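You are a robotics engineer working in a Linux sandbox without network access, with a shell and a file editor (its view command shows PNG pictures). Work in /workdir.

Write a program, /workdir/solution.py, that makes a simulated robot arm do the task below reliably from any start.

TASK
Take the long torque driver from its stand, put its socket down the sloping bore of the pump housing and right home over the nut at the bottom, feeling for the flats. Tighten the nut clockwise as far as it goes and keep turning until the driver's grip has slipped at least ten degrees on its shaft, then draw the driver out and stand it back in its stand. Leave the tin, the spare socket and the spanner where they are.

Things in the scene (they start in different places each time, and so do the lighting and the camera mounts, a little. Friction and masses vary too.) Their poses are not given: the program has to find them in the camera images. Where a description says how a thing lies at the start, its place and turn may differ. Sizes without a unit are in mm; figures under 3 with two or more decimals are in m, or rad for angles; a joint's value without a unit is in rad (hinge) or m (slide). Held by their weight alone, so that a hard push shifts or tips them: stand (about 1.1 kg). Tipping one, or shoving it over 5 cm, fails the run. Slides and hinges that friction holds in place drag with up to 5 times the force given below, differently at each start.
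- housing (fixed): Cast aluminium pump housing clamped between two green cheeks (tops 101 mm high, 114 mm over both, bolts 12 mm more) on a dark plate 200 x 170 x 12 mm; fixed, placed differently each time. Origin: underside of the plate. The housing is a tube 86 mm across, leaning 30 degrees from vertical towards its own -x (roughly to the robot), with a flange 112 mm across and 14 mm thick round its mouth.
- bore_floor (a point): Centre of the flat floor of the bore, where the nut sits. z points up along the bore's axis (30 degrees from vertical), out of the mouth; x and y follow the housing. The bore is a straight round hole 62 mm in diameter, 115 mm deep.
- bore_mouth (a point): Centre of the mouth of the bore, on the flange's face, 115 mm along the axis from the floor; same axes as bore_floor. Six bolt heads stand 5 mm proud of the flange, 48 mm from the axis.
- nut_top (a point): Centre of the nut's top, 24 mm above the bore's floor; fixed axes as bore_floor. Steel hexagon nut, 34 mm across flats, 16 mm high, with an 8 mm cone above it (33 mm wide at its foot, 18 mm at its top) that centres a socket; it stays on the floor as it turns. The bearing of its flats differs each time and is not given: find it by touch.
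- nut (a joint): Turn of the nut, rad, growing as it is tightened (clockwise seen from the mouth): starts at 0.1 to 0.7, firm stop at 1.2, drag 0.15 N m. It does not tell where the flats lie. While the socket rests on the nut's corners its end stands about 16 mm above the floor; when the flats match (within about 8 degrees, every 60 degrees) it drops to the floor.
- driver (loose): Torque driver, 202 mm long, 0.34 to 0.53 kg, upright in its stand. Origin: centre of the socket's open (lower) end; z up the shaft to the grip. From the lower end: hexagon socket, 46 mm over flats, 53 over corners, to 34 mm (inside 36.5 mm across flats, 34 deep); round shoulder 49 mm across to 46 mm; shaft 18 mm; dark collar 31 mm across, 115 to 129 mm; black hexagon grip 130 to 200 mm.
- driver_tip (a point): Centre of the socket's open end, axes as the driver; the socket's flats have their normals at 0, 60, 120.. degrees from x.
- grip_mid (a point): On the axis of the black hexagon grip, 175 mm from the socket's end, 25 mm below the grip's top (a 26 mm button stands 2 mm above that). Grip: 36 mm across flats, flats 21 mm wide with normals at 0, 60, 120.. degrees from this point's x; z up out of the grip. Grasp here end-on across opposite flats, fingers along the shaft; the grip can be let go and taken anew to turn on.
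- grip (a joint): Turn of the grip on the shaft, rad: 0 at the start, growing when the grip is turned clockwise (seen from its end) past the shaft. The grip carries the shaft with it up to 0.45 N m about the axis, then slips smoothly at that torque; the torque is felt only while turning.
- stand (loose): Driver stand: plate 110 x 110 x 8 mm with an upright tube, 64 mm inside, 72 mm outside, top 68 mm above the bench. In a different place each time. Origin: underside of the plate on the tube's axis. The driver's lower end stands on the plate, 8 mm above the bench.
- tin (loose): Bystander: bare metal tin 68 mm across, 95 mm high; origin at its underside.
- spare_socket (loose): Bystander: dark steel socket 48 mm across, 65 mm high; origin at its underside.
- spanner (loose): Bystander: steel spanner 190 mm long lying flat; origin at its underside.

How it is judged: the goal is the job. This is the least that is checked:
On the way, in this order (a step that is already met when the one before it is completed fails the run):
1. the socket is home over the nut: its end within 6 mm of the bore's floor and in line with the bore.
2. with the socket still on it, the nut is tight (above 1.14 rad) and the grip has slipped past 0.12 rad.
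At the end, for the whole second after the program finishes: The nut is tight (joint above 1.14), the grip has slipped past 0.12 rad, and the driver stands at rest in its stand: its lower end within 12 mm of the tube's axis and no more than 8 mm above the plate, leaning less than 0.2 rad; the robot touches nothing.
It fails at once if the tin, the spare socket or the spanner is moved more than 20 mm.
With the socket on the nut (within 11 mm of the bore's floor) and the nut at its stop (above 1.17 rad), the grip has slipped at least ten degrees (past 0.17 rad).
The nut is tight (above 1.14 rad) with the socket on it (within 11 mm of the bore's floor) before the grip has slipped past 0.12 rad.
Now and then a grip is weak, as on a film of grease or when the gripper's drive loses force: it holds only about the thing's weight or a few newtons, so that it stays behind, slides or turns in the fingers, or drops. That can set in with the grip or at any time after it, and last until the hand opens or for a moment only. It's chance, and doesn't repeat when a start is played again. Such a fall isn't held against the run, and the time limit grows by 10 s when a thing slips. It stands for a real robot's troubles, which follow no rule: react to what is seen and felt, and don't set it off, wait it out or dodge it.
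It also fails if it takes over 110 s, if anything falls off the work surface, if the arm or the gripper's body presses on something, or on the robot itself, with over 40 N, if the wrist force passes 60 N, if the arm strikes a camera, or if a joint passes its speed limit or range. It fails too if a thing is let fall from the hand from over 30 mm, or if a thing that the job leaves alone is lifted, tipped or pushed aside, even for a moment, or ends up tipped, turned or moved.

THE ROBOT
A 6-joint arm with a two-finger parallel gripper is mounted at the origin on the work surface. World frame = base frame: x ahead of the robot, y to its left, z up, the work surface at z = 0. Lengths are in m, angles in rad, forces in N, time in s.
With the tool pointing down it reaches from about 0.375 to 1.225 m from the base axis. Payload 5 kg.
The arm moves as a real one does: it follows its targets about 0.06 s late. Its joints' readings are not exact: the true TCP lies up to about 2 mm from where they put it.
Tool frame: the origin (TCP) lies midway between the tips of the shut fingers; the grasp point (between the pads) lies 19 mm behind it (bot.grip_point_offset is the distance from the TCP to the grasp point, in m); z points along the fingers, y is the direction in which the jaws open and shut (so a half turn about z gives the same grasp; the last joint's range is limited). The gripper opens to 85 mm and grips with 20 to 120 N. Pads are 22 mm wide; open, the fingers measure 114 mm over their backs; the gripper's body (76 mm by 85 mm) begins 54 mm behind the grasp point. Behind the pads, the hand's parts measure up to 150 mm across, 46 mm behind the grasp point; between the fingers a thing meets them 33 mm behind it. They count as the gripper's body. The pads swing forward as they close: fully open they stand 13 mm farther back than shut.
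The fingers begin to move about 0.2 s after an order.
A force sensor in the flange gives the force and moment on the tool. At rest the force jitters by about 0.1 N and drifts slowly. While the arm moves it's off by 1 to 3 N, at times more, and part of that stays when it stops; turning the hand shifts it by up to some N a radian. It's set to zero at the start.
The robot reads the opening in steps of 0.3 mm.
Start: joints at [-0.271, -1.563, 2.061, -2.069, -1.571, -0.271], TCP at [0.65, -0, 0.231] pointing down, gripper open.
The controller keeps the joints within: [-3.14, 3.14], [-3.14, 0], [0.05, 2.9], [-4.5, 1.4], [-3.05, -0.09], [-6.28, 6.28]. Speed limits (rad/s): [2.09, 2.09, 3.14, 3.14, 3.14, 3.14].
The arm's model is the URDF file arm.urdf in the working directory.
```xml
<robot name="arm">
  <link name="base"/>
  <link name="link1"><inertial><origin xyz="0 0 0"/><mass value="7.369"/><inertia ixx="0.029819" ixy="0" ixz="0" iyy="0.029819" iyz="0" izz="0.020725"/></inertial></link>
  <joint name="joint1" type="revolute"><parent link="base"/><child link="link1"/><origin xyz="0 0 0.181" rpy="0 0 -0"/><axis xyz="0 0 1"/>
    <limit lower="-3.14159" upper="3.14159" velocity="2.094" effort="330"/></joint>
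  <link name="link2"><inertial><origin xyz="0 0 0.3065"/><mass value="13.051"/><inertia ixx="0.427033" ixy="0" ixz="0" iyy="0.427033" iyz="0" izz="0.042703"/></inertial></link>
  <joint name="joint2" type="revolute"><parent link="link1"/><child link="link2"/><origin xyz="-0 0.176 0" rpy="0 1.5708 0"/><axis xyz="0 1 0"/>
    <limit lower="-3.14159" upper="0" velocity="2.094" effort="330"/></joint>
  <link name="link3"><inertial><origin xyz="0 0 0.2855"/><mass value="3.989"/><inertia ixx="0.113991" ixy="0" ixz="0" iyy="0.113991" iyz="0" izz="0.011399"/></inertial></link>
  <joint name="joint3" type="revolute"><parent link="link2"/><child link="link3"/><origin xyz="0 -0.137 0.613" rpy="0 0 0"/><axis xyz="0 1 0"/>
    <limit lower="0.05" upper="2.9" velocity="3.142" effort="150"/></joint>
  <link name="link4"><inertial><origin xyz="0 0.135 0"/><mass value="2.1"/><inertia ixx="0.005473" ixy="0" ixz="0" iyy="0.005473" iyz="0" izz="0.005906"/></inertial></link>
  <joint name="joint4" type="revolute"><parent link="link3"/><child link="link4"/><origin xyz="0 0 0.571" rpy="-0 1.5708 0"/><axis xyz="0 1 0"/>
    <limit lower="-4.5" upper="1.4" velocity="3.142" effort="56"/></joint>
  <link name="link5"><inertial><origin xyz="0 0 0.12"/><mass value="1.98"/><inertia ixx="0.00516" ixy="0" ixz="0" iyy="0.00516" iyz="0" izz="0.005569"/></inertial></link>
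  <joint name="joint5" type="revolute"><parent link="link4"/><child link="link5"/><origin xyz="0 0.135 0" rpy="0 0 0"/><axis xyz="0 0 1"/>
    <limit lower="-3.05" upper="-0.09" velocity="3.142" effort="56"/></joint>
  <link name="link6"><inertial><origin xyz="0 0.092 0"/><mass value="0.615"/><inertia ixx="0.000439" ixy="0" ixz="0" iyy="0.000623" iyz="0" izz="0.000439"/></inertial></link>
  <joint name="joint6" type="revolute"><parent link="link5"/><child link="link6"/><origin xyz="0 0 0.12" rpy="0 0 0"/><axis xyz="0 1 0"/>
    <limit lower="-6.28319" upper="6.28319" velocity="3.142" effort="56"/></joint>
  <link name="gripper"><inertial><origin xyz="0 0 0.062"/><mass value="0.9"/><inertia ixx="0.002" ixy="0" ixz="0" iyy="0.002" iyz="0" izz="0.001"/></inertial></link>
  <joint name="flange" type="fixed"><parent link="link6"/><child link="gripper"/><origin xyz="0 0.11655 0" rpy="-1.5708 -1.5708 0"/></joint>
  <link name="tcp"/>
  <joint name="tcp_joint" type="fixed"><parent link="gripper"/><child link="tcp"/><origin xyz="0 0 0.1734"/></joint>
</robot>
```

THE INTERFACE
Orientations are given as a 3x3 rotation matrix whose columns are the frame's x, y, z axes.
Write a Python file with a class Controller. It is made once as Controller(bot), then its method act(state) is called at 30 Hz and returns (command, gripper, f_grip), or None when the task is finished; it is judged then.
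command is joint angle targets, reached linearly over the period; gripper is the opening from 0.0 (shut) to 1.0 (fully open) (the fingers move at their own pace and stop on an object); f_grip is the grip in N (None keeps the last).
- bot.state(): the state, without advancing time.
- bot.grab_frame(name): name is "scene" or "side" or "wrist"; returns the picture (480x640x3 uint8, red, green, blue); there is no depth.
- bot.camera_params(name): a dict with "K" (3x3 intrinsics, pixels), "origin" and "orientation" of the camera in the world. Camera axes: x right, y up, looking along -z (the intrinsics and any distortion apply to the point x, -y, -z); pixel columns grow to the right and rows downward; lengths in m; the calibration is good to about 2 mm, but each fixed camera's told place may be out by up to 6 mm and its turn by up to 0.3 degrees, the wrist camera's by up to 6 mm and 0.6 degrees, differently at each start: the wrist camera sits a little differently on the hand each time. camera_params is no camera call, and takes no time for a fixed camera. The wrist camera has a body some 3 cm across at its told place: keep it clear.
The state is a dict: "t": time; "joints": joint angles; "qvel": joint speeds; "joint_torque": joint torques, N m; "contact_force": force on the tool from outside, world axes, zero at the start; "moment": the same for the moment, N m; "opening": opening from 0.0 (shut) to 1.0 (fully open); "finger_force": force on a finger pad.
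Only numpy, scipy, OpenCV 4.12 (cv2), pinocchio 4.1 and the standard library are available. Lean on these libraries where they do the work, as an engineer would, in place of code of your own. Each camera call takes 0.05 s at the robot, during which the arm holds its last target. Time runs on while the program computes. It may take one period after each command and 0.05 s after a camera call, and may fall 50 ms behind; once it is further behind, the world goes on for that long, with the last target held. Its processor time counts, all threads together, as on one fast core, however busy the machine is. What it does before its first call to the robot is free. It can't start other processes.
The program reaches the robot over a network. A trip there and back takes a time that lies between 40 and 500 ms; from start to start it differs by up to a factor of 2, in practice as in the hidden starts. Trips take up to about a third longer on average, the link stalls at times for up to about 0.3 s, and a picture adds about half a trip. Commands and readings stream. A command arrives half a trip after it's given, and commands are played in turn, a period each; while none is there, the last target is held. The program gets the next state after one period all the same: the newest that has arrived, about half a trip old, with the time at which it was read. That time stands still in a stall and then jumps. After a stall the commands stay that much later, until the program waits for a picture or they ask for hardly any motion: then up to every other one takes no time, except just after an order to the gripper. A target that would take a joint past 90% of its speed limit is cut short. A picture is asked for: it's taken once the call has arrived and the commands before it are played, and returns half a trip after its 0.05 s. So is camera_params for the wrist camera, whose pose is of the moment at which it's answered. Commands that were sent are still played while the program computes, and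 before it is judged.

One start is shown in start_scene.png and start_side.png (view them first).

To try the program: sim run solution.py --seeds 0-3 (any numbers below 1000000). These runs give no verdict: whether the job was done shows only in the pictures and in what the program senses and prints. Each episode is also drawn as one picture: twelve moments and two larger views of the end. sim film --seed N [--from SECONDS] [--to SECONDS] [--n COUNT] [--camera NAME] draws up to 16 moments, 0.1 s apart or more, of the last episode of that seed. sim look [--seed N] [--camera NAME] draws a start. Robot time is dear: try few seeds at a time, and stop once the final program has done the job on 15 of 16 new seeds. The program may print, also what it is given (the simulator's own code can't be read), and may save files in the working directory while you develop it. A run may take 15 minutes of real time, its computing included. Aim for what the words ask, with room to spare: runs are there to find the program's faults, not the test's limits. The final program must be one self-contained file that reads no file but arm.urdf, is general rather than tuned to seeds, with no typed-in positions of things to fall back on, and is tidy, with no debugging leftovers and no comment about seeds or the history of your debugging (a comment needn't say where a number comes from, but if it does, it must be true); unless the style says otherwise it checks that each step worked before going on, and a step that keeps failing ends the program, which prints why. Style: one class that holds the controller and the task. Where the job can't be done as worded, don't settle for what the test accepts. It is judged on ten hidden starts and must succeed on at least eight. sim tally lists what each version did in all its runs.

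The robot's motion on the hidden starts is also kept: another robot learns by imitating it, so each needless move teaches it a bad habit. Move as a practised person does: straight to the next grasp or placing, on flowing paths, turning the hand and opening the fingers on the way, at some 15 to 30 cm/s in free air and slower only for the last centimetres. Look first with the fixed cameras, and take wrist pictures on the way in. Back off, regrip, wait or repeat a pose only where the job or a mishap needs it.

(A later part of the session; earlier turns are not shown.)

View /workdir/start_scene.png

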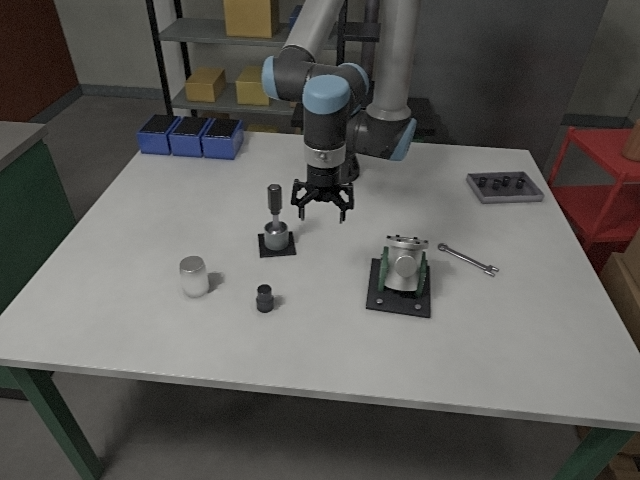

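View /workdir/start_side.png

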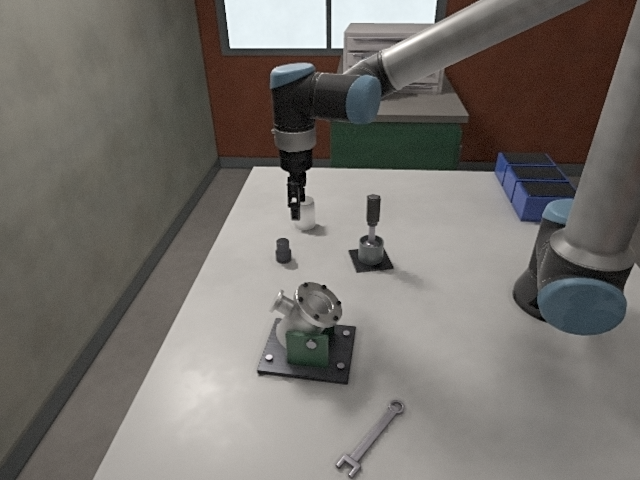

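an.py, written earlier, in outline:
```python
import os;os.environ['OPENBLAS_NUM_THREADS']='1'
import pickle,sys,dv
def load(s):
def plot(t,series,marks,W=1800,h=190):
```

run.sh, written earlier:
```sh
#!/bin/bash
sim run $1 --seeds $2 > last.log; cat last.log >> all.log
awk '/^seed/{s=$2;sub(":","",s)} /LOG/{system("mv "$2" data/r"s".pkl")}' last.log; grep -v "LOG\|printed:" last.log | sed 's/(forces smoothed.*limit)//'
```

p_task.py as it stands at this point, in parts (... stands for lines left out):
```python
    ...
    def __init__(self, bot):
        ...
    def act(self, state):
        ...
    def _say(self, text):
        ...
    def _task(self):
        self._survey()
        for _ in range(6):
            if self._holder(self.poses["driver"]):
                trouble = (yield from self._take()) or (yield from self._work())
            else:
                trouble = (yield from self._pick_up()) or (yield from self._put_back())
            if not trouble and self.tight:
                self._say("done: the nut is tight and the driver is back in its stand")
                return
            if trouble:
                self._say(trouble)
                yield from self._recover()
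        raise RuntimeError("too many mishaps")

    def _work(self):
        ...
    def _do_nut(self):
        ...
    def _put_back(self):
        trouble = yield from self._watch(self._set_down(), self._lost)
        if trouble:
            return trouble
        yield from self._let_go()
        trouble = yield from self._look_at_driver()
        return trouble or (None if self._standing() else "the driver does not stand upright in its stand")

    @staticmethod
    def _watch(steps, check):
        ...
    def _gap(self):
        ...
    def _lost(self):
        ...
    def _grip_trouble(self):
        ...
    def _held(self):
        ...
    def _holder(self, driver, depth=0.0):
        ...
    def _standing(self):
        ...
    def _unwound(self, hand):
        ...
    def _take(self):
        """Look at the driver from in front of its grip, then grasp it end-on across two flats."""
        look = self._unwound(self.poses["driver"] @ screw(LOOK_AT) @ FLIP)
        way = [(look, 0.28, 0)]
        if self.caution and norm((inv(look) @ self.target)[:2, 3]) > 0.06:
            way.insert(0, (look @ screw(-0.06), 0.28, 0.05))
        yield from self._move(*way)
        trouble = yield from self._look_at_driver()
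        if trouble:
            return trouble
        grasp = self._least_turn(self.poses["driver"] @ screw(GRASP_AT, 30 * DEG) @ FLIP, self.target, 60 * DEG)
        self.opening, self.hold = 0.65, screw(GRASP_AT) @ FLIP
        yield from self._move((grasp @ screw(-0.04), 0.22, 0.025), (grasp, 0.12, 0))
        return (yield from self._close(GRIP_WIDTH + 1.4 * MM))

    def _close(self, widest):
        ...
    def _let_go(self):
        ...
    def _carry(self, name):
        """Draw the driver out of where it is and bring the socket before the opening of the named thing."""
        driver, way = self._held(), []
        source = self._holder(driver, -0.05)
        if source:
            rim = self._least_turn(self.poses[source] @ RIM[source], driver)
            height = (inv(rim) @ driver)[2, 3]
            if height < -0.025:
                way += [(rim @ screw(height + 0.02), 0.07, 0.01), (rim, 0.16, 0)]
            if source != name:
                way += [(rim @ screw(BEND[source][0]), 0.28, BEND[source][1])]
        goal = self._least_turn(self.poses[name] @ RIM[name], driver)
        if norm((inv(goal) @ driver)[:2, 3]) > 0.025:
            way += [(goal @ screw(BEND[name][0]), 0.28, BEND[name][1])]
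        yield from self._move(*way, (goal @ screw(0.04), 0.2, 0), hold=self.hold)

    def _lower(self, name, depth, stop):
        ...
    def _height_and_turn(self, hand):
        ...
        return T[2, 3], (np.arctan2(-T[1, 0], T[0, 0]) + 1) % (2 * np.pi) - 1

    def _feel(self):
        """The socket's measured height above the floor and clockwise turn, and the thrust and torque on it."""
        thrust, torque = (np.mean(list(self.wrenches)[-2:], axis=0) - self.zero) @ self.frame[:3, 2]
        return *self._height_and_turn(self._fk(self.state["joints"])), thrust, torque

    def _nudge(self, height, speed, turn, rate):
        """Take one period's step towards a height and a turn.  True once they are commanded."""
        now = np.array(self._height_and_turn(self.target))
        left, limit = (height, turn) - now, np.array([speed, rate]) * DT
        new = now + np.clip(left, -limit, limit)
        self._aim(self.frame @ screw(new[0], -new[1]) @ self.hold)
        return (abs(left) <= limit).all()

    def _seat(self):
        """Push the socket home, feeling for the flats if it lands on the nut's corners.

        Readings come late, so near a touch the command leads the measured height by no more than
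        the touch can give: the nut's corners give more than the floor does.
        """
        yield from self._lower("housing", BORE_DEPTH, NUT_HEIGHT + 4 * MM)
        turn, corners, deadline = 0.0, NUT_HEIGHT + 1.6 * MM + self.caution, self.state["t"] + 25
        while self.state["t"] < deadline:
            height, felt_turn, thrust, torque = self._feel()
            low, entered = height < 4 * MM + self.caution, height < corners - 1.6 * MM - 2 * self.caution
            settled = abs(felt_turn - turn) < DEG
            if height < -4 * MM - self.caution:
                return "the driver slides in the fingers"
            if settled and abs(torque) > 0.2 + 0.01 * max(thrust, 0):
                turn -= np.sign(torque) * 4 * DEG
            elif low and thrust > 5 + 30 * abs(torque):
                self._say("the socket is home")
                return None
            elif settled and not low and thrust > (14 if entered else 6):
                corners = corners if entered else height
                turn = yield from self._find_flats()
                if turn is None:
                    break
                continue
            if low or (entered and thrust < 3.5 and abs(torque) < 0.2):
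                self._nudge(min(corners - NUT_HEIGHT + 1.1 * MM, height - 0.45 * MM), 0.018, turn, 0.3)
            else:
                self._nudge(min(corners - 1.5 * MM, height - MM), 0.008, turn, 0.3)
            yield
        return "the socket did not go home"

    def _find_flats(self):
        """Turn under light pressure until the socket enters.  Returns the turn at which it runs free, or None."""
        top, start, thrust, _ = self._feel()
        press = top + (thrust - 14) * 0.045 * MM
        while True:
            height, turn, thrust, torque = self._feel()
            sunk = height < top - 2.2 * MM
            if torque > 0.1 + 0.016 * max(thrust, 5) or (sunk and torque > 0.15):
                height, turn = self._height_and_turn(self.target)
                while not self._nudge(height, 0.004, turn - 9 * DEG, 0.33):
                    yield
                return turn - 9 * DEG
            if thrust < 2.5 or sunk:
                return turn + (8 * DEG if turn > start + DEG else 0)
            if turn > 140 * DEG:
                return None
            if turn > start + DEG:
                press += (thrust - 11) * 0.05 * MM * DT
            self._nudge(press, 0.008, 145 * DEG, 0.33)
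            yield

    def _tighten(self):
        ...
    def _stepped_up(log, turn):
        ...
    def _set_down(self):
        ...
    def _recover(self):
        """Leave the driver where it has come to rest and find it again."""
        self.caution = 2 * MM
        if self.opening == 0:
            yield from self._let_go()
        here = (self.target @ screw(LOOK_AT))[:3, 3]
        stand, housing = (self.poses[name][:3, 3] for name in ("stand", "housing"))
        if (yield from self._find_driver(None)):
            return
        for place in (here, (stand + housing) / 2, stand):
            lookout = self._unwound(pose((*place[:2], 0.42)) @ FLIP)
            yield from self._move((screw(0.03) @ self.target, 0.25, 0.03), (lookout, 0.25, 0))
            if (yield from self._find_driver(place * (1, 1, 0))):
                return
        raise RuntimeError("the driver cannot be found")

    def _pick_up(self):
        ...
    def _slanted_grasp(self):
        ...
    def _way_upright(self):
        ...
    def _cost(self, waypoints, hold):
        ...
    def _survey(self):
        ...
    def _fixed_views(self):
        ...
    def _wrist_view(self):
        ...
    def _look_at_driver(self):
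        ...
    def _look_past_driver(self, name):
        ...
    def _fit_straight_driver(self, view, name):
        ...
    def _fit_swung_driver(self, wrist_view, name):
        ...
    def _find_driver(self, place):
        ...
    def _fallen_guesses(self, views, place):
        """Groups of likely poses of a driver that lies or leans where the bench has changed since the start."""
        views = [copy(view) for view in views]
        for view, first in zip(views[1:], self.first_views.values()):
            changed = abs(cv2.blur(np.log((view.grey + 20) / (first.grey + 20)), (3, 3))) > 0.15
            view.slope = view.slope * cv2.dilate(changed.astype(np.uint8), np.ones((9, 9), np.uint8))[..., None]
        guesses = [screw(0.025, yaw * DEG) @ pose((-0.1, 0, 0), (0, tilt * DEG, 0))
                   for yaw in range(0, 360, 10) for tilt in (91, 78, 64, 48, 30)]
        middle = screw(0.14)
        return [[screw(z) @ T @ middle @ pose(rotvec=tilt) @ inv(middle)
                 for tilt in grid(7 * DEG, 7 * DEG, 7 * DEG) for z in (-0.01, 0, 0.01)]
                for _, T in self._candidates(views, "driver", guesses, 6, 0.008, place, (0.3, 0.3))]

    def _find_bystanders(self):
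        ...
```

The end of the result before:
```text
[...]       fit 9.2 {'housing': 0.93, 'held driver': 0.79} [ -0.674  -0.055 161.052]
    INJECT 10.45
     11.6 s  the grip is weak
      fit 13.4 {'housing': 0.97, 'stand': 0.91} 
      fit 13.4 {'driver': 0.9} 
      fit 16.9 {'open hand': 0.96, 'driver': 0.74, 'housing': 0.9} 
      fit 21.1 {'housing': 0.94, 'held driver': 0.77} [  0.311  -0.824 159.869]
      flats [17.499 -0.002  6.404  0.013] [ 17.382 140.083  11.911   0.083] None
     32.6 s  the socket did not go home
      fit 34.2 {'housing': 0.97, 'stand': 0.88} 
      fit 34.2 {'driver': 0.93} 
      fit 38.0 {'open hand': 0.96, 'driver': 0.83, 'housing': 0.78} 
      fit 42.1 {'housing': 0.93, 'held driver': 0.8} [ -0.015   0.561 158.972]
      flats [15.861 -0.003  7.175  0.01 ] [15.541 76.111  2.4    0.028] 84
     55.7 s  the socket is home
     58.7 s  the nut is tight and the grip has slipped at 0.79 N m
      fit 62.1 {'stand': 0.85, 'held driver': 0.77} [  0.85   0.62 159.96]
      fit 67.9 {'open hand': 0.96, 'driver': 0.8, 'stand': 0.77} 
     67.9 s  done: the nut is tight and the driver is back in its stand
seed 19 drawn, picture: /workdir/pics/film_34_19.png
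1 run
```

```bash
cd /workdir; python3 an.py 19 23.3 33; cp pics/p.png pics/p0.png;  python3 an.py 19 44.5 59; python3 - <<'E'
from an import *
V=load(17)[2];dv.sheet([v['rgb'][...,::-1] for v in V[-9:-6]+[V[-6],V[-3]]],3,'pics/z.png')
E
```

View /workdir/pics/p0.png

View /workdir/pics/p.png

View /workdir/pics/z.png

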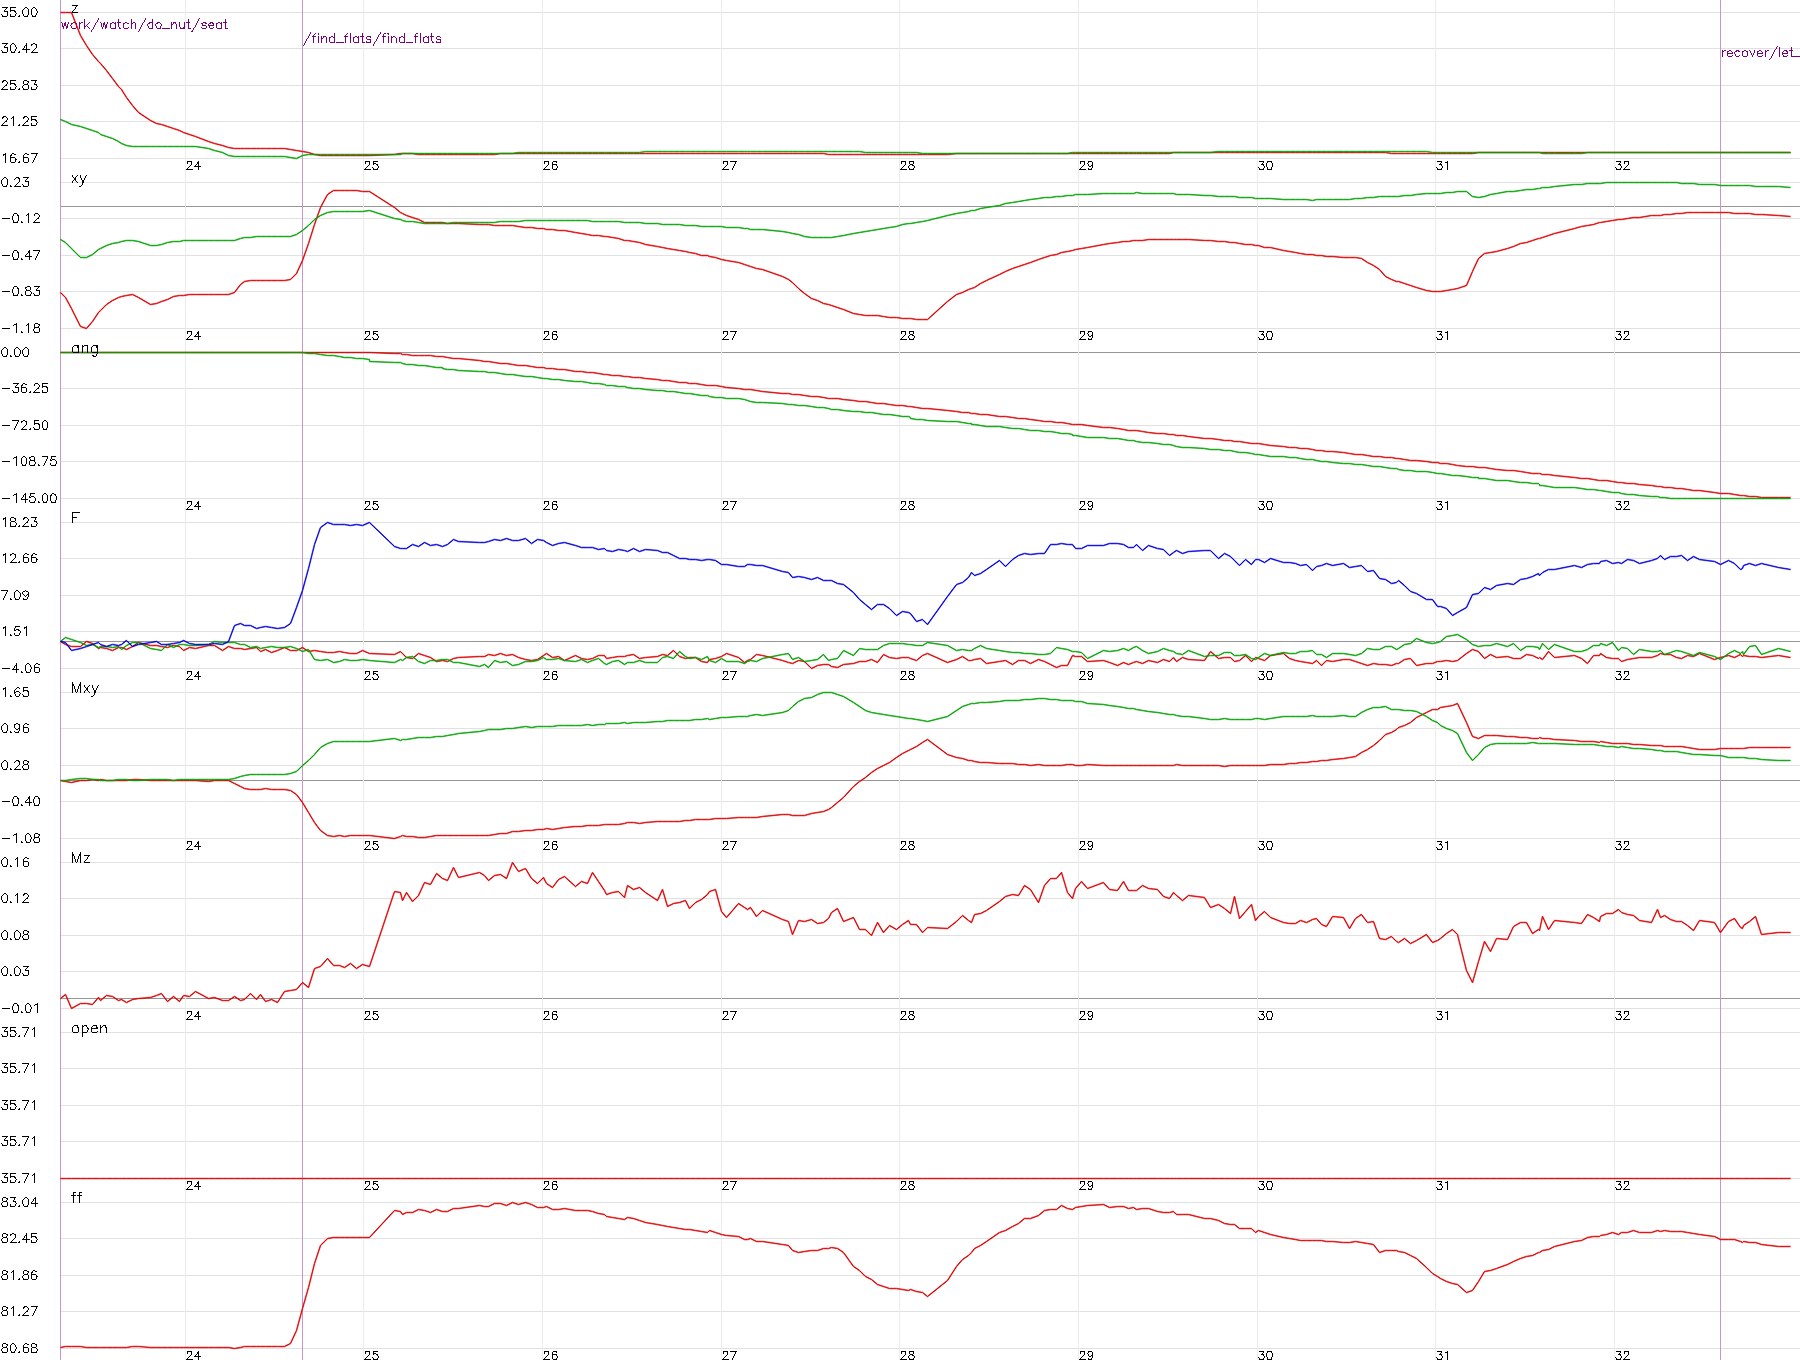

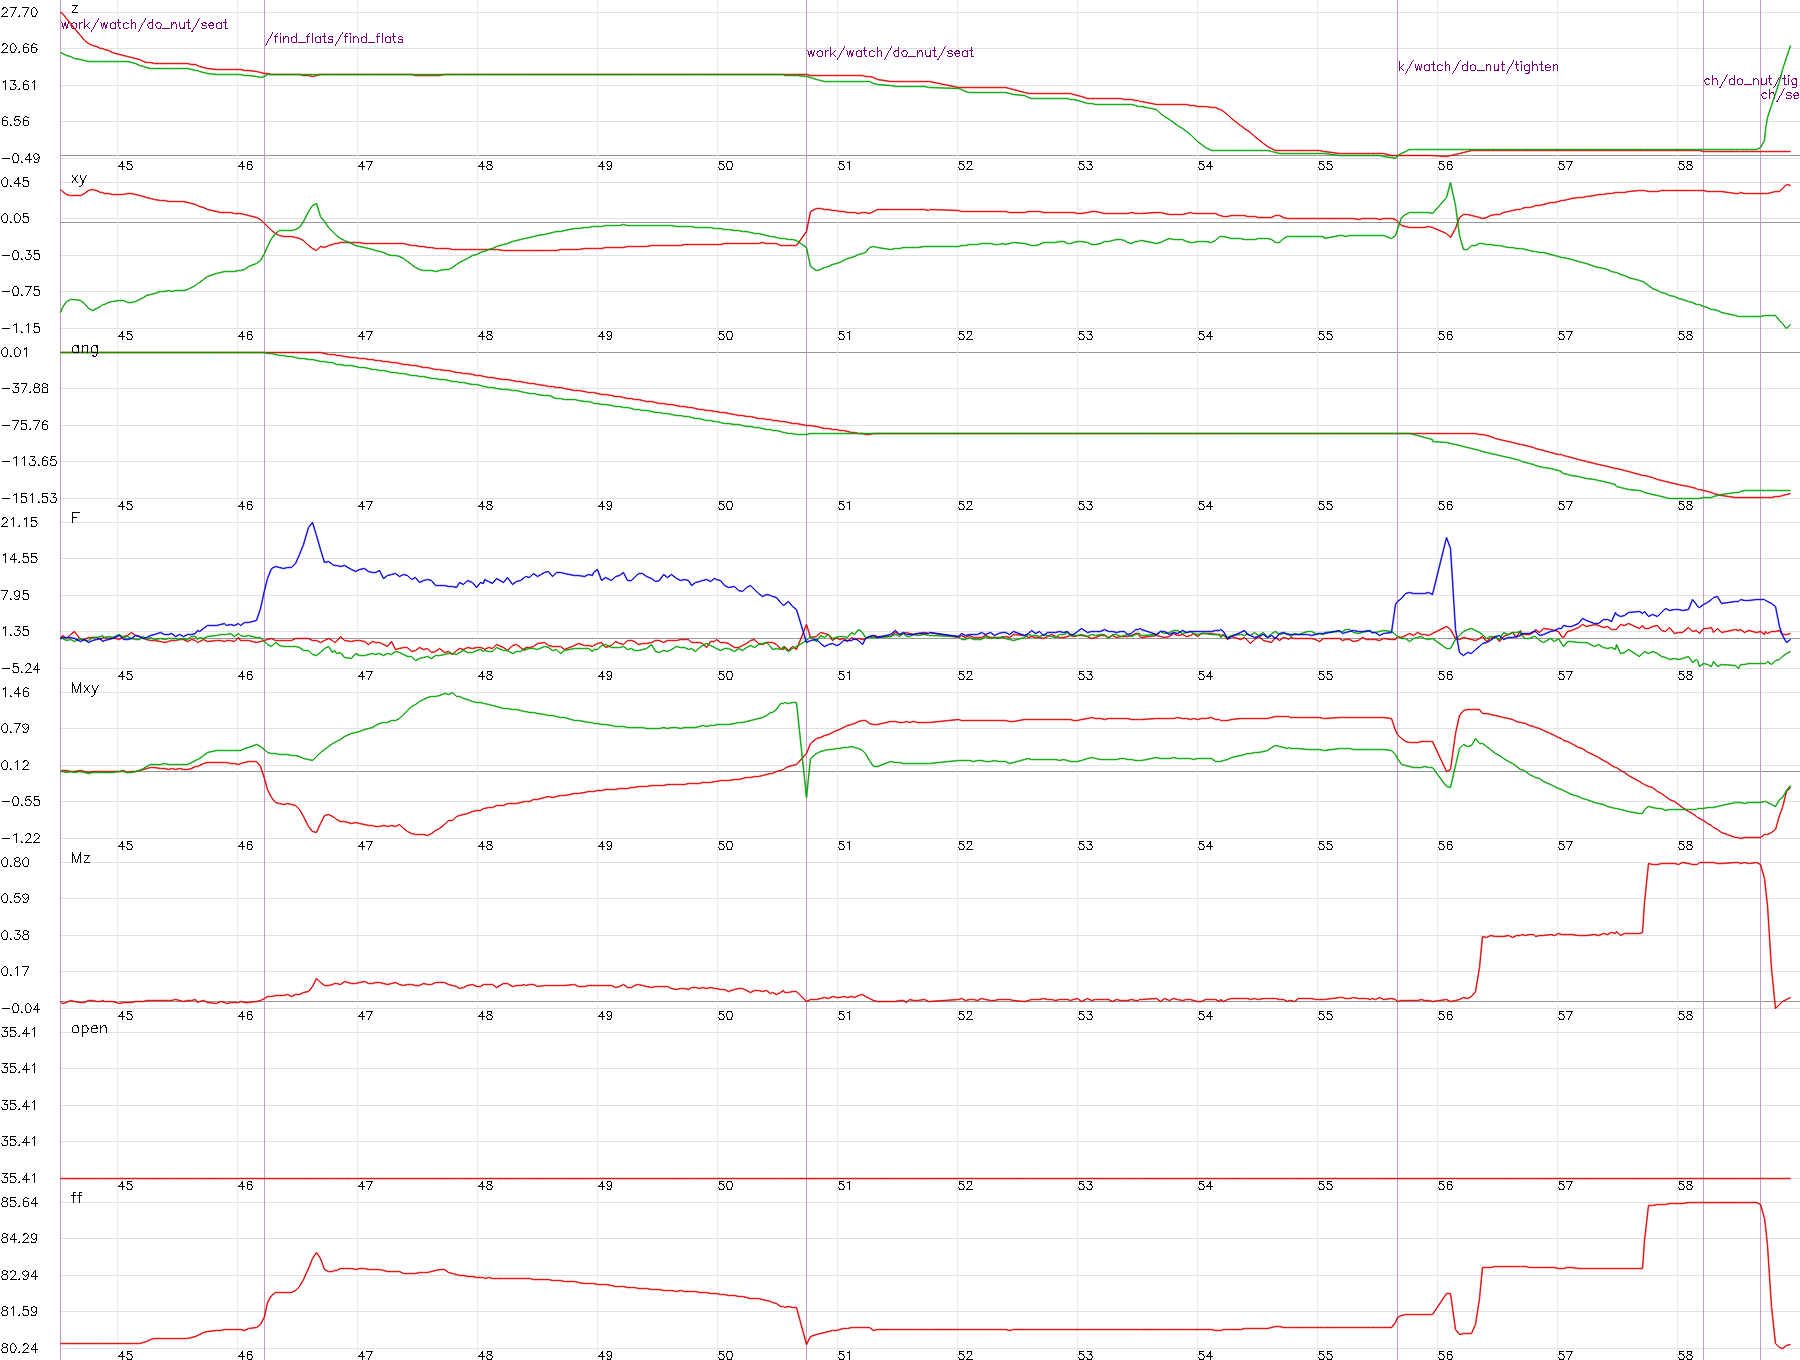

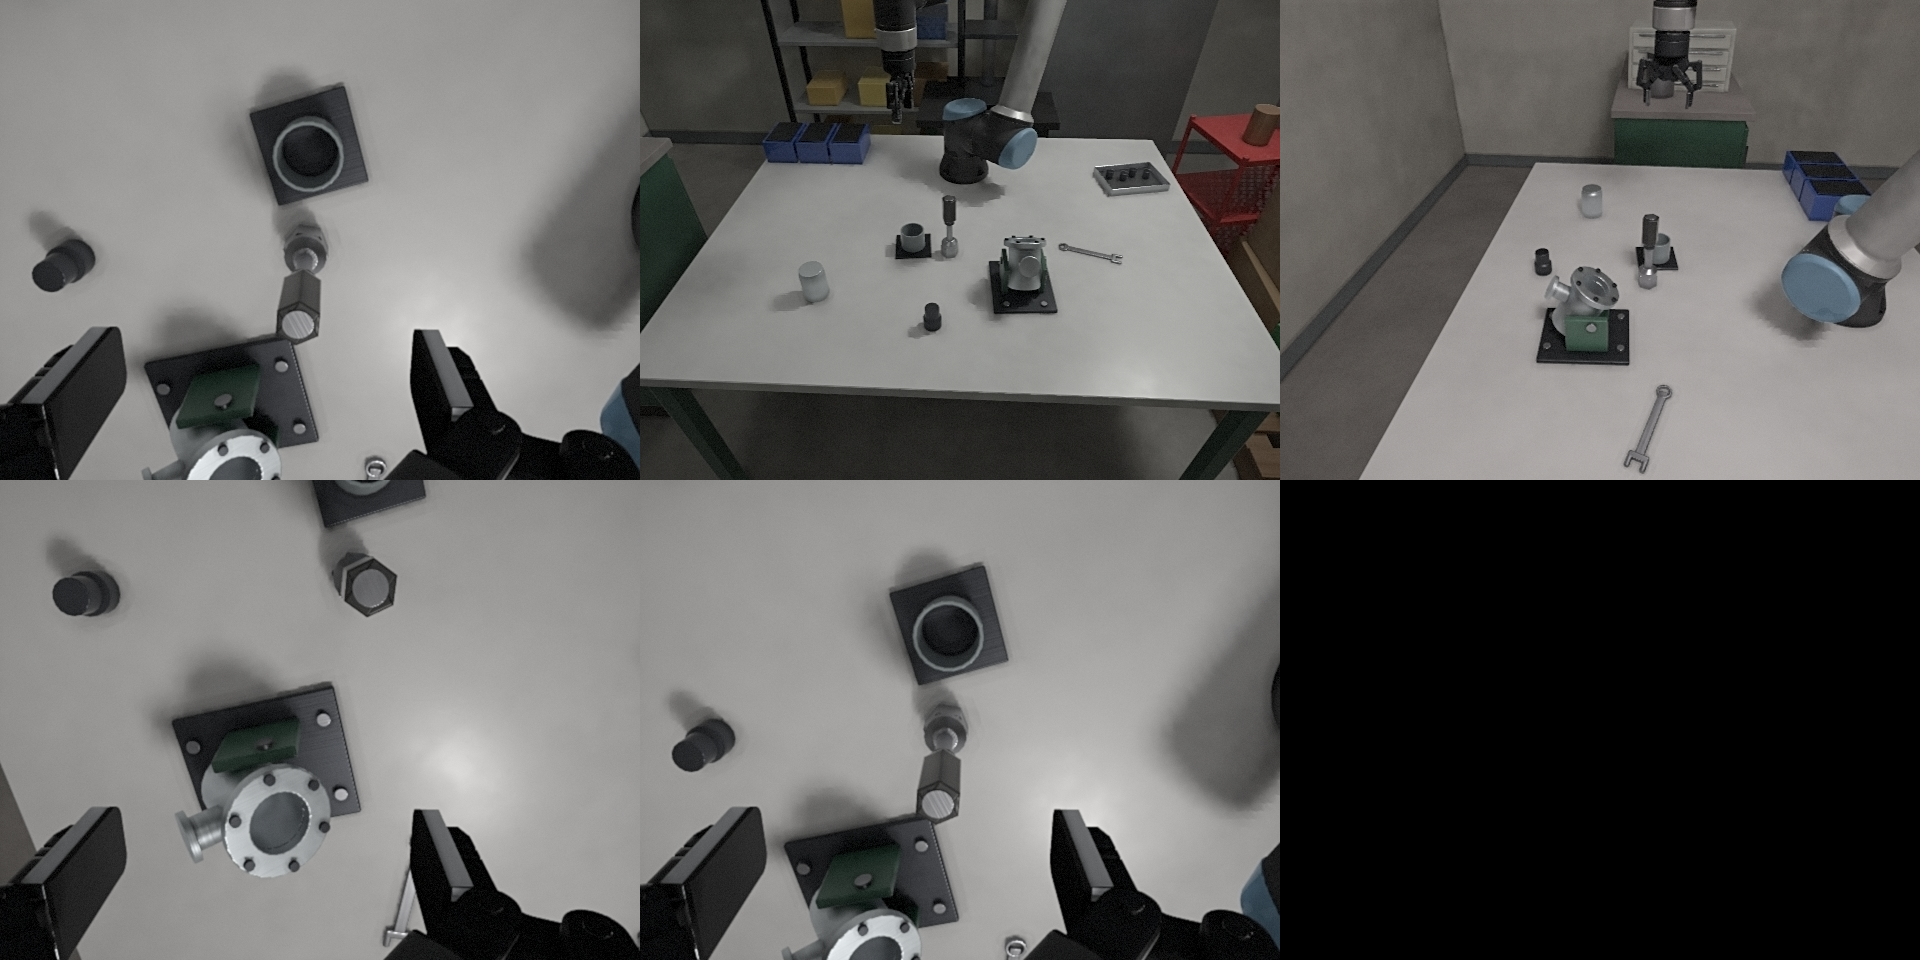

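```bash
cd /workdir; cat > lat.py <<'E'
from an import *
for s in sys.argv[1:]:
    L=load(s)[0];I=[i for i,l in enumerate(L) if l['mark'].endswith('seat') and 'lower' in L[i-1]['mark']]
    if not I: continue
    L=L[I[-1]:];B=L[0]['frame'].copy();h=L[0]['hold'];y=np.cross(B[:3,2],[0,0,1]);y/=norm(y);B[:3,1]=y;B[:3,0]=np.cross(y,B[:3,2])
    m=np.array([l['moment'] for l in L])@B[:3,:3];m-=m[:6].mean(0);f=np.array([l['contact_force'] for l in L])@B[:3,2];f-=f[:6].mean()
    F=np.c_[-m[:,1],m[:,0]]/.335;p=np.array([(inv(B)@l['hand']@inv(h))[:2,3] for l in L])*1e3
    S=np.array(['flats' in l['mark'] for l in L]);T=np.flatnonzero(np.array([l['mark'].endswith('tighten') for l in L])&(m[:,2]>.2))
    print(s,'free xy',p[5],'| tighten start F',F[T[3:8]].mean(0),'end',F[T[-5:]].mean(0),*(('| search: thrust %.0f'%f[S].mean(),'F',F[S][-14:-4].mean(0),'xy',p[S][-14:-4].mean(0)) if S.sum()>20 else()))
E
python3 lat.py 9 10 11 14 15 16 17 18 19 4 7 12 13
```

```text
9 free xy [-0.85  0.3 ] | tighten start F [-0.09 -1.17] end [-2.18 -3.46] | search: thrust 20 F [-2.41 -2.88] xy [ 0.11 -0.5 ]
10 free xy [-0.99  0.16] | tighten start F [-0.96  2.28] end [ 1.34 -1.42] | search: thrust 19 F [-3.95 -1.79] xy [-0.34 -0.14]
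11 free xy [-1.2  -0.02] | tighten start F [-0.47  0.52] end [-0.09 -1.25]
14 free xy [-0.88  0.32] | tighten start F [-2.7  -2.16] end [-3.15 -2.96] | search: thrust 13 F [-1.97 -3.3 ] xy [-0.21 -0.34]
15 free xy [-1.04 -0.22] | tighten start F [-1.29  0.95] end [2.82 1.19]
16 free xy [-1.07  0.05] | tighten start F [0.31 0.65] end [0.42 0.55] | search: thrust 12 F [-1.47 -0.92] xy [-0.37 -0.06]
17 free xy [-0.78  0.02] | tighten start F [-1.63  2.55] end [-1.21  2.85] | search: thrust 16 F [-2.65 -1.93] xy [-0.19 -0.12]
18 free xy [-1.09 -0.27] | tighten start F [-0.58  1.24] end [2.19 0.77] | search: thrust 14 F [-1.33 -3.7 ] xy [-0.26 -0.22]
19 free xy [-1.14 -0.03] | tighten start F [ 3.04 -0.27] end [-3.01 -1.06] | search: thrust 12 F [0.94 3.1 ] xy [-0.06  0.26]
12 free xy [-1.09  0.08] | tighten start F [ 1.67 -1.63] end [-3.34 -5.04] | search: thrust 23 F [-1.36  0.38] xy [ 1.04 -0.03]
13 free xy [-1.14  0.12] | tighten start F [-3.24 -0.2 ] end [-3.2  -0.42] | search: thrust 19 F [-2.06 -3.22] xy [-0.12 -0.28]
```

```bash
cd /workdir; python3 - <<'E'
s=open('p_task.py').read()
def rep(a,b):
    global s
    assert a in s,a
    s=s.replace(a,b)
rep('''            if self._holder(self.poses["driver"]):
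                trouble''','''            if self._holder(self.poses["driver"]) or lean(self.poses["driver"], np.eye(4)) < 25 * DEG:
                trouble''')
rep('''        yield from self._let_go()
        trouble = yield from self._look_at_driver()
        return trouble or''','''        yield from self._let_go()
        if not self.tight:
            return None
        trouble = yield from self._look_at_driver()
        return trouble or''')
rep('''        self.opening, self.hold = 0.65, screw(GRASP_AT) @ FLIP
''','''        self.opening, self.hold = 0.65, screw(GRASP_AT) @ FLIP
        if self._standing():
            self.caution = 0.0
''')
rep('''            way += [(goal @ screw(BEND''','''            if not source and driver[2, 3] < 0.17:
                way += [(screw(0.02) @ driver, 0.07, 0), (screw(0.21 - driver[2, 3]) @ driver, 0.22, 0.03)]
            way += [(goal @ screw(BEND''')
rep("def _nudge(self, height, speed, turn, rate):","def _nudge(self, height, speed, turn, rate, aside=(0, 0)):")
rep("self.frame @ screw(new[0], -new[1]) @","self.frame @ pose((*aside, new[0]), (0, 0, -new[1])) @")
rep("(thrust - 14) * 0.045","(thrust - 18) * 0.045");rep("(thrust - 11) * 0.05","(thrust - 16) * 0.04")
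rep("if thrust < 2.5 or sunk:","if thrust < 4 or sunk:")
rep("if turn > 140 * DEG:","if turn > 160 * DEG:")
rep('''            self._nudge(press, 0.008, 145 * DEG, 0.33)''','''            # No drop in a sixth of a turn: the socket may be off centre, so work it round in small circles.
            phase, radius = phase + 12 * DT, 1.5 * MM * np.clip((turn - 55 * DEG) / (8 * DEG), 0, 1)
            self._nudge(press, 0.008, 165 * DEG, 0.33, (radius * np.cos(phase), radius * np.sin(phase)))''')
rep("press = top + (thrust - 18) * 0.045 * MM","press, phase = top + (thrust - 18) * 0.045 * MM, 0.0")
rep('''        turn, corners, deadline = 0.0, NUT_HEIGHT + 1.6 * MM + self.caution, self.state["t"] + 25
''','''        corners, doubt = NUT_HEIGHT + 1.6 * MM + self.caution, 2 * self.caution
        turn, deadline = 0.0, self.state["t"] + 25
''')
rep("corners - 1.6 * MM - 2 * self.caution","corners - 1.6 * MM - doubt")
rep("corners = corners if entered else height","corners, doubt = (corners, doubt) if entered else (height, 0.0)")
rep('''        if self.opening == 0:
            yield from self._let_go()
''','''        if self.opening == 0 and not self._lost():
            yield from self._let_go()
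        self.opening = 1.0
        yield from self._until(lambda: self.state["opening"] > 0.6, 2.0)
''')
rep('''for tilt in (91, 78, 64, 48, 30)]''','''for tilt in (91, 78, 64, 48, 30)]
        guesses += [pose((0, 0, 0.005), tilt) for tilt in grid(12 * DEG, 12 * DEG, 12 * DEG)]''')
open('p_task.py','w').write(s)
E
cat >> inj.sh <<'E'
inj f 5 .43 "'carry' in m and not s.tight and lean(T,s.poses['stand'])>29.5*DEG"
off(){ (cat dev.py; cat <<F
_L=Controller
class Controller(_L):
    def _seat(s):
        s.poses['housing']=s.poses['housing']@MOUTH@pose(($2*MM,$3*MM,0))@inv(MOUTH)
        return (yield from super()._seat())
F
) > off_$1.py; }
off x 2.2 0; off y 0 2.5
E
. ./inj.sh; for x in "inj_d 17" "off_x 20" "off_y 14" "inj_f 21"; do set -- $x; ./run.sh $1.py $2 | grep -v "{'driver': 0.[0-5]"; done
```

```text
seed 17: ran (48.16 s, 3.45 s of it while the program computed)
  peaks : {'wrist_N': 22.6, 'joint_speed': 0.33}
      fit 0.0 {'housing': 0.97, 'stand': 0.99, 'driver': 0.96} 
      fit 3.7 {'open hand': 0.96, 'driver': 0.75, 'stand': 0.97} 
      fit 9.3 {'housing': 0.91, 'held driver': 0.71} [ -0.566   0.164 160.604]
      flats [17.722  0.001  6.53  -0.016] [17.053 10.729  3.657  0.037] 19
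     16.3 s  the socket is home
     19.1 s  the nut is tight and the grip has slipped at 0.94 N m
    INJECT 20.8167
     22.1 s  the driver slid out of the fingers
      fit 23.5 {'housing': 0.98, 'stand': 0.9} 
      fit 27.4 {'housing': 0.97, 'stand': 0.92} 
      fit 27.4 {'driver': 0.9} 
      fit 27.4 {'driver': 0.81} 
      fit 27.4 {'driver': 0.83} 
      fit 27.4 {'driver': 0.75} 
      fit 27.4 {'driver': 0.75} 
      fit 33.9 {'open hand': 0.9, 'driver': 0.91} 
      fit 38.9 {'stand': 0.95, 'held driver': 0.8} [ -0.437  -0.29  158.547]
      fit 45.8 {'open hand': 0.95, 'driver': 0.83, 'stand': 0.96} 
     45.8 s  done: the nut is tight and the driver is back in its stand
seed 17 drawn, picture: /workdir/pics/film_35_17.png
1 run
seed 20: ran (33.57 s, 0.34 s of it while the program computed)
  peaks : {'wrist_N': 22.5, 'joint_speed': 0.31}
      fit 0.0 {'housing': 0.96, 'stand': 0.98, 'driver': 0.96} 
      fit 3.7 {'open hand': 0.94, 'driver': 0.85, 'stand': 0.91} 
      fit 9.3 {'housing': 0.86, 'held driver': 0.76} [ -0.091  -0.022 160.712]
      flats [16.573  0.009  6.889 -0.022] [16.001 85.417  1.471  0.016] 93
     20.0 s  the socket is home
     23.6 s  the nut is tight and the grip has slipped at 0.85 N m
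      fit 27.0 {'stand': 0.96, 'held driver': 0.78} [  0.267   0.228 160.362]
      fit 31.4 {'open hand': 0.94, 'driver': 0.81, 'stand': 0.97} 
     31.4 s  done: the nut is tight and the driver is back in its stand
seed 20 drawn, picture: /workdir/pics/film_36_20.png
1 run
seed 14: ran (30.64 s, 0.35 s of it while the program computed)
  peaks : {'wrist_N': 30.79, 'joint_speed': 0.27}
      fit 0.0 {'housing': 0.95, 'stand': 0.98, 'driver': 0.97} 
      fit 2.9 {'open hand': 0.97, 'driver': 0.8, 'stand': 0.96} 
      fit 7.8 {'housing': 0.9, 'held driver': 0.78} [ -0.049  -0.113 159.776]
      flats [17.452  0.014  7.372 -0.011] [ 16.812 105.889   3.462   0.057] 114
     18.8 s  the socket is home
     21.8 s  the nut is tight and the grip has slipped at 0.99 N m
      fit 24.9 {'stand': 0.91, 'held driver': 0.78} [  0.776  -0.213 160.401]
      fit 28.7 {'open hand': 0.96, 'driver': 0.85, 'stand': 0.92} 
     28.7 s  done: the nut is tight and the driver is back in its stand
seed 14 drawn, picture: /workdir/pics/film_37_14.png
1 run
seed 21: ran (58.67 s, 5.09 s of it while the program computed)
  peaks : {'wrist_N': 17.6, 'joint_speed': 0.66}
      fit 0.0 {'housing': 0.97, 'stand': 0.99, 'driver': 0.95} 
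      fit 2.7 {'open hand': 0.95, 'driver': 0.74, 'stand': 0.95} 
    INJECT 7.0083
      fit 7.5 {'housing': 0.85, 'held driver': 0.3} [ -0.03   -0.17  194.239]
      fit 7.5 {'housing': 0.94, 'held driver': 0.41} [-16.112   0.816 159.743]
      fit 7.5 {'housing': 0.96, 'held driver': 0.42} [-16.333   1.812 160.084]
      9.3 s  the driver slid out of the fingers
      fit 10.3 {'housing': 0.97, 'stand': 0.99} 
      fit 13.6 {'housing': 0.97, 'stand': 0.99} 
      fit 13.6 {'driver': 0.78} 
      fit 21.9 {'open hand': 0.95, 'driver': 0.76} 
      fit 29.0 {'stand': 0.98, 'held driver': 0.77} [129.677   0.826 104.723]
      fit 29.0 {'stand': 0.98, 'held driver': 0.78} [128.874   0.826 105.919]
      fit 36.4 {'open hand': 0.95, 'driver': 0.75, 'stand': 0.96} 
      fit 41.4 {'housing': 0.93, 'held driver': 0.83} [ -0.391  -0.086 159.598]
     46.2 s  the socket is home
     49.8 s  the nut is tight and the grip has slipped at 0.97 N m
      fit 52.9 {'stand': 0.91, 'held driver': 0.81} [  0.035   0.131 159.631]
      fit 56.8 {'open hand': 0.95, 'driver': 0.78, 'stand': 0.9} 
     56.8 s  done: the nut is tight and the driver is back in its stand
seed 21 drawn, picture: /workdir/pics/film_38_21.png
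1 run
```

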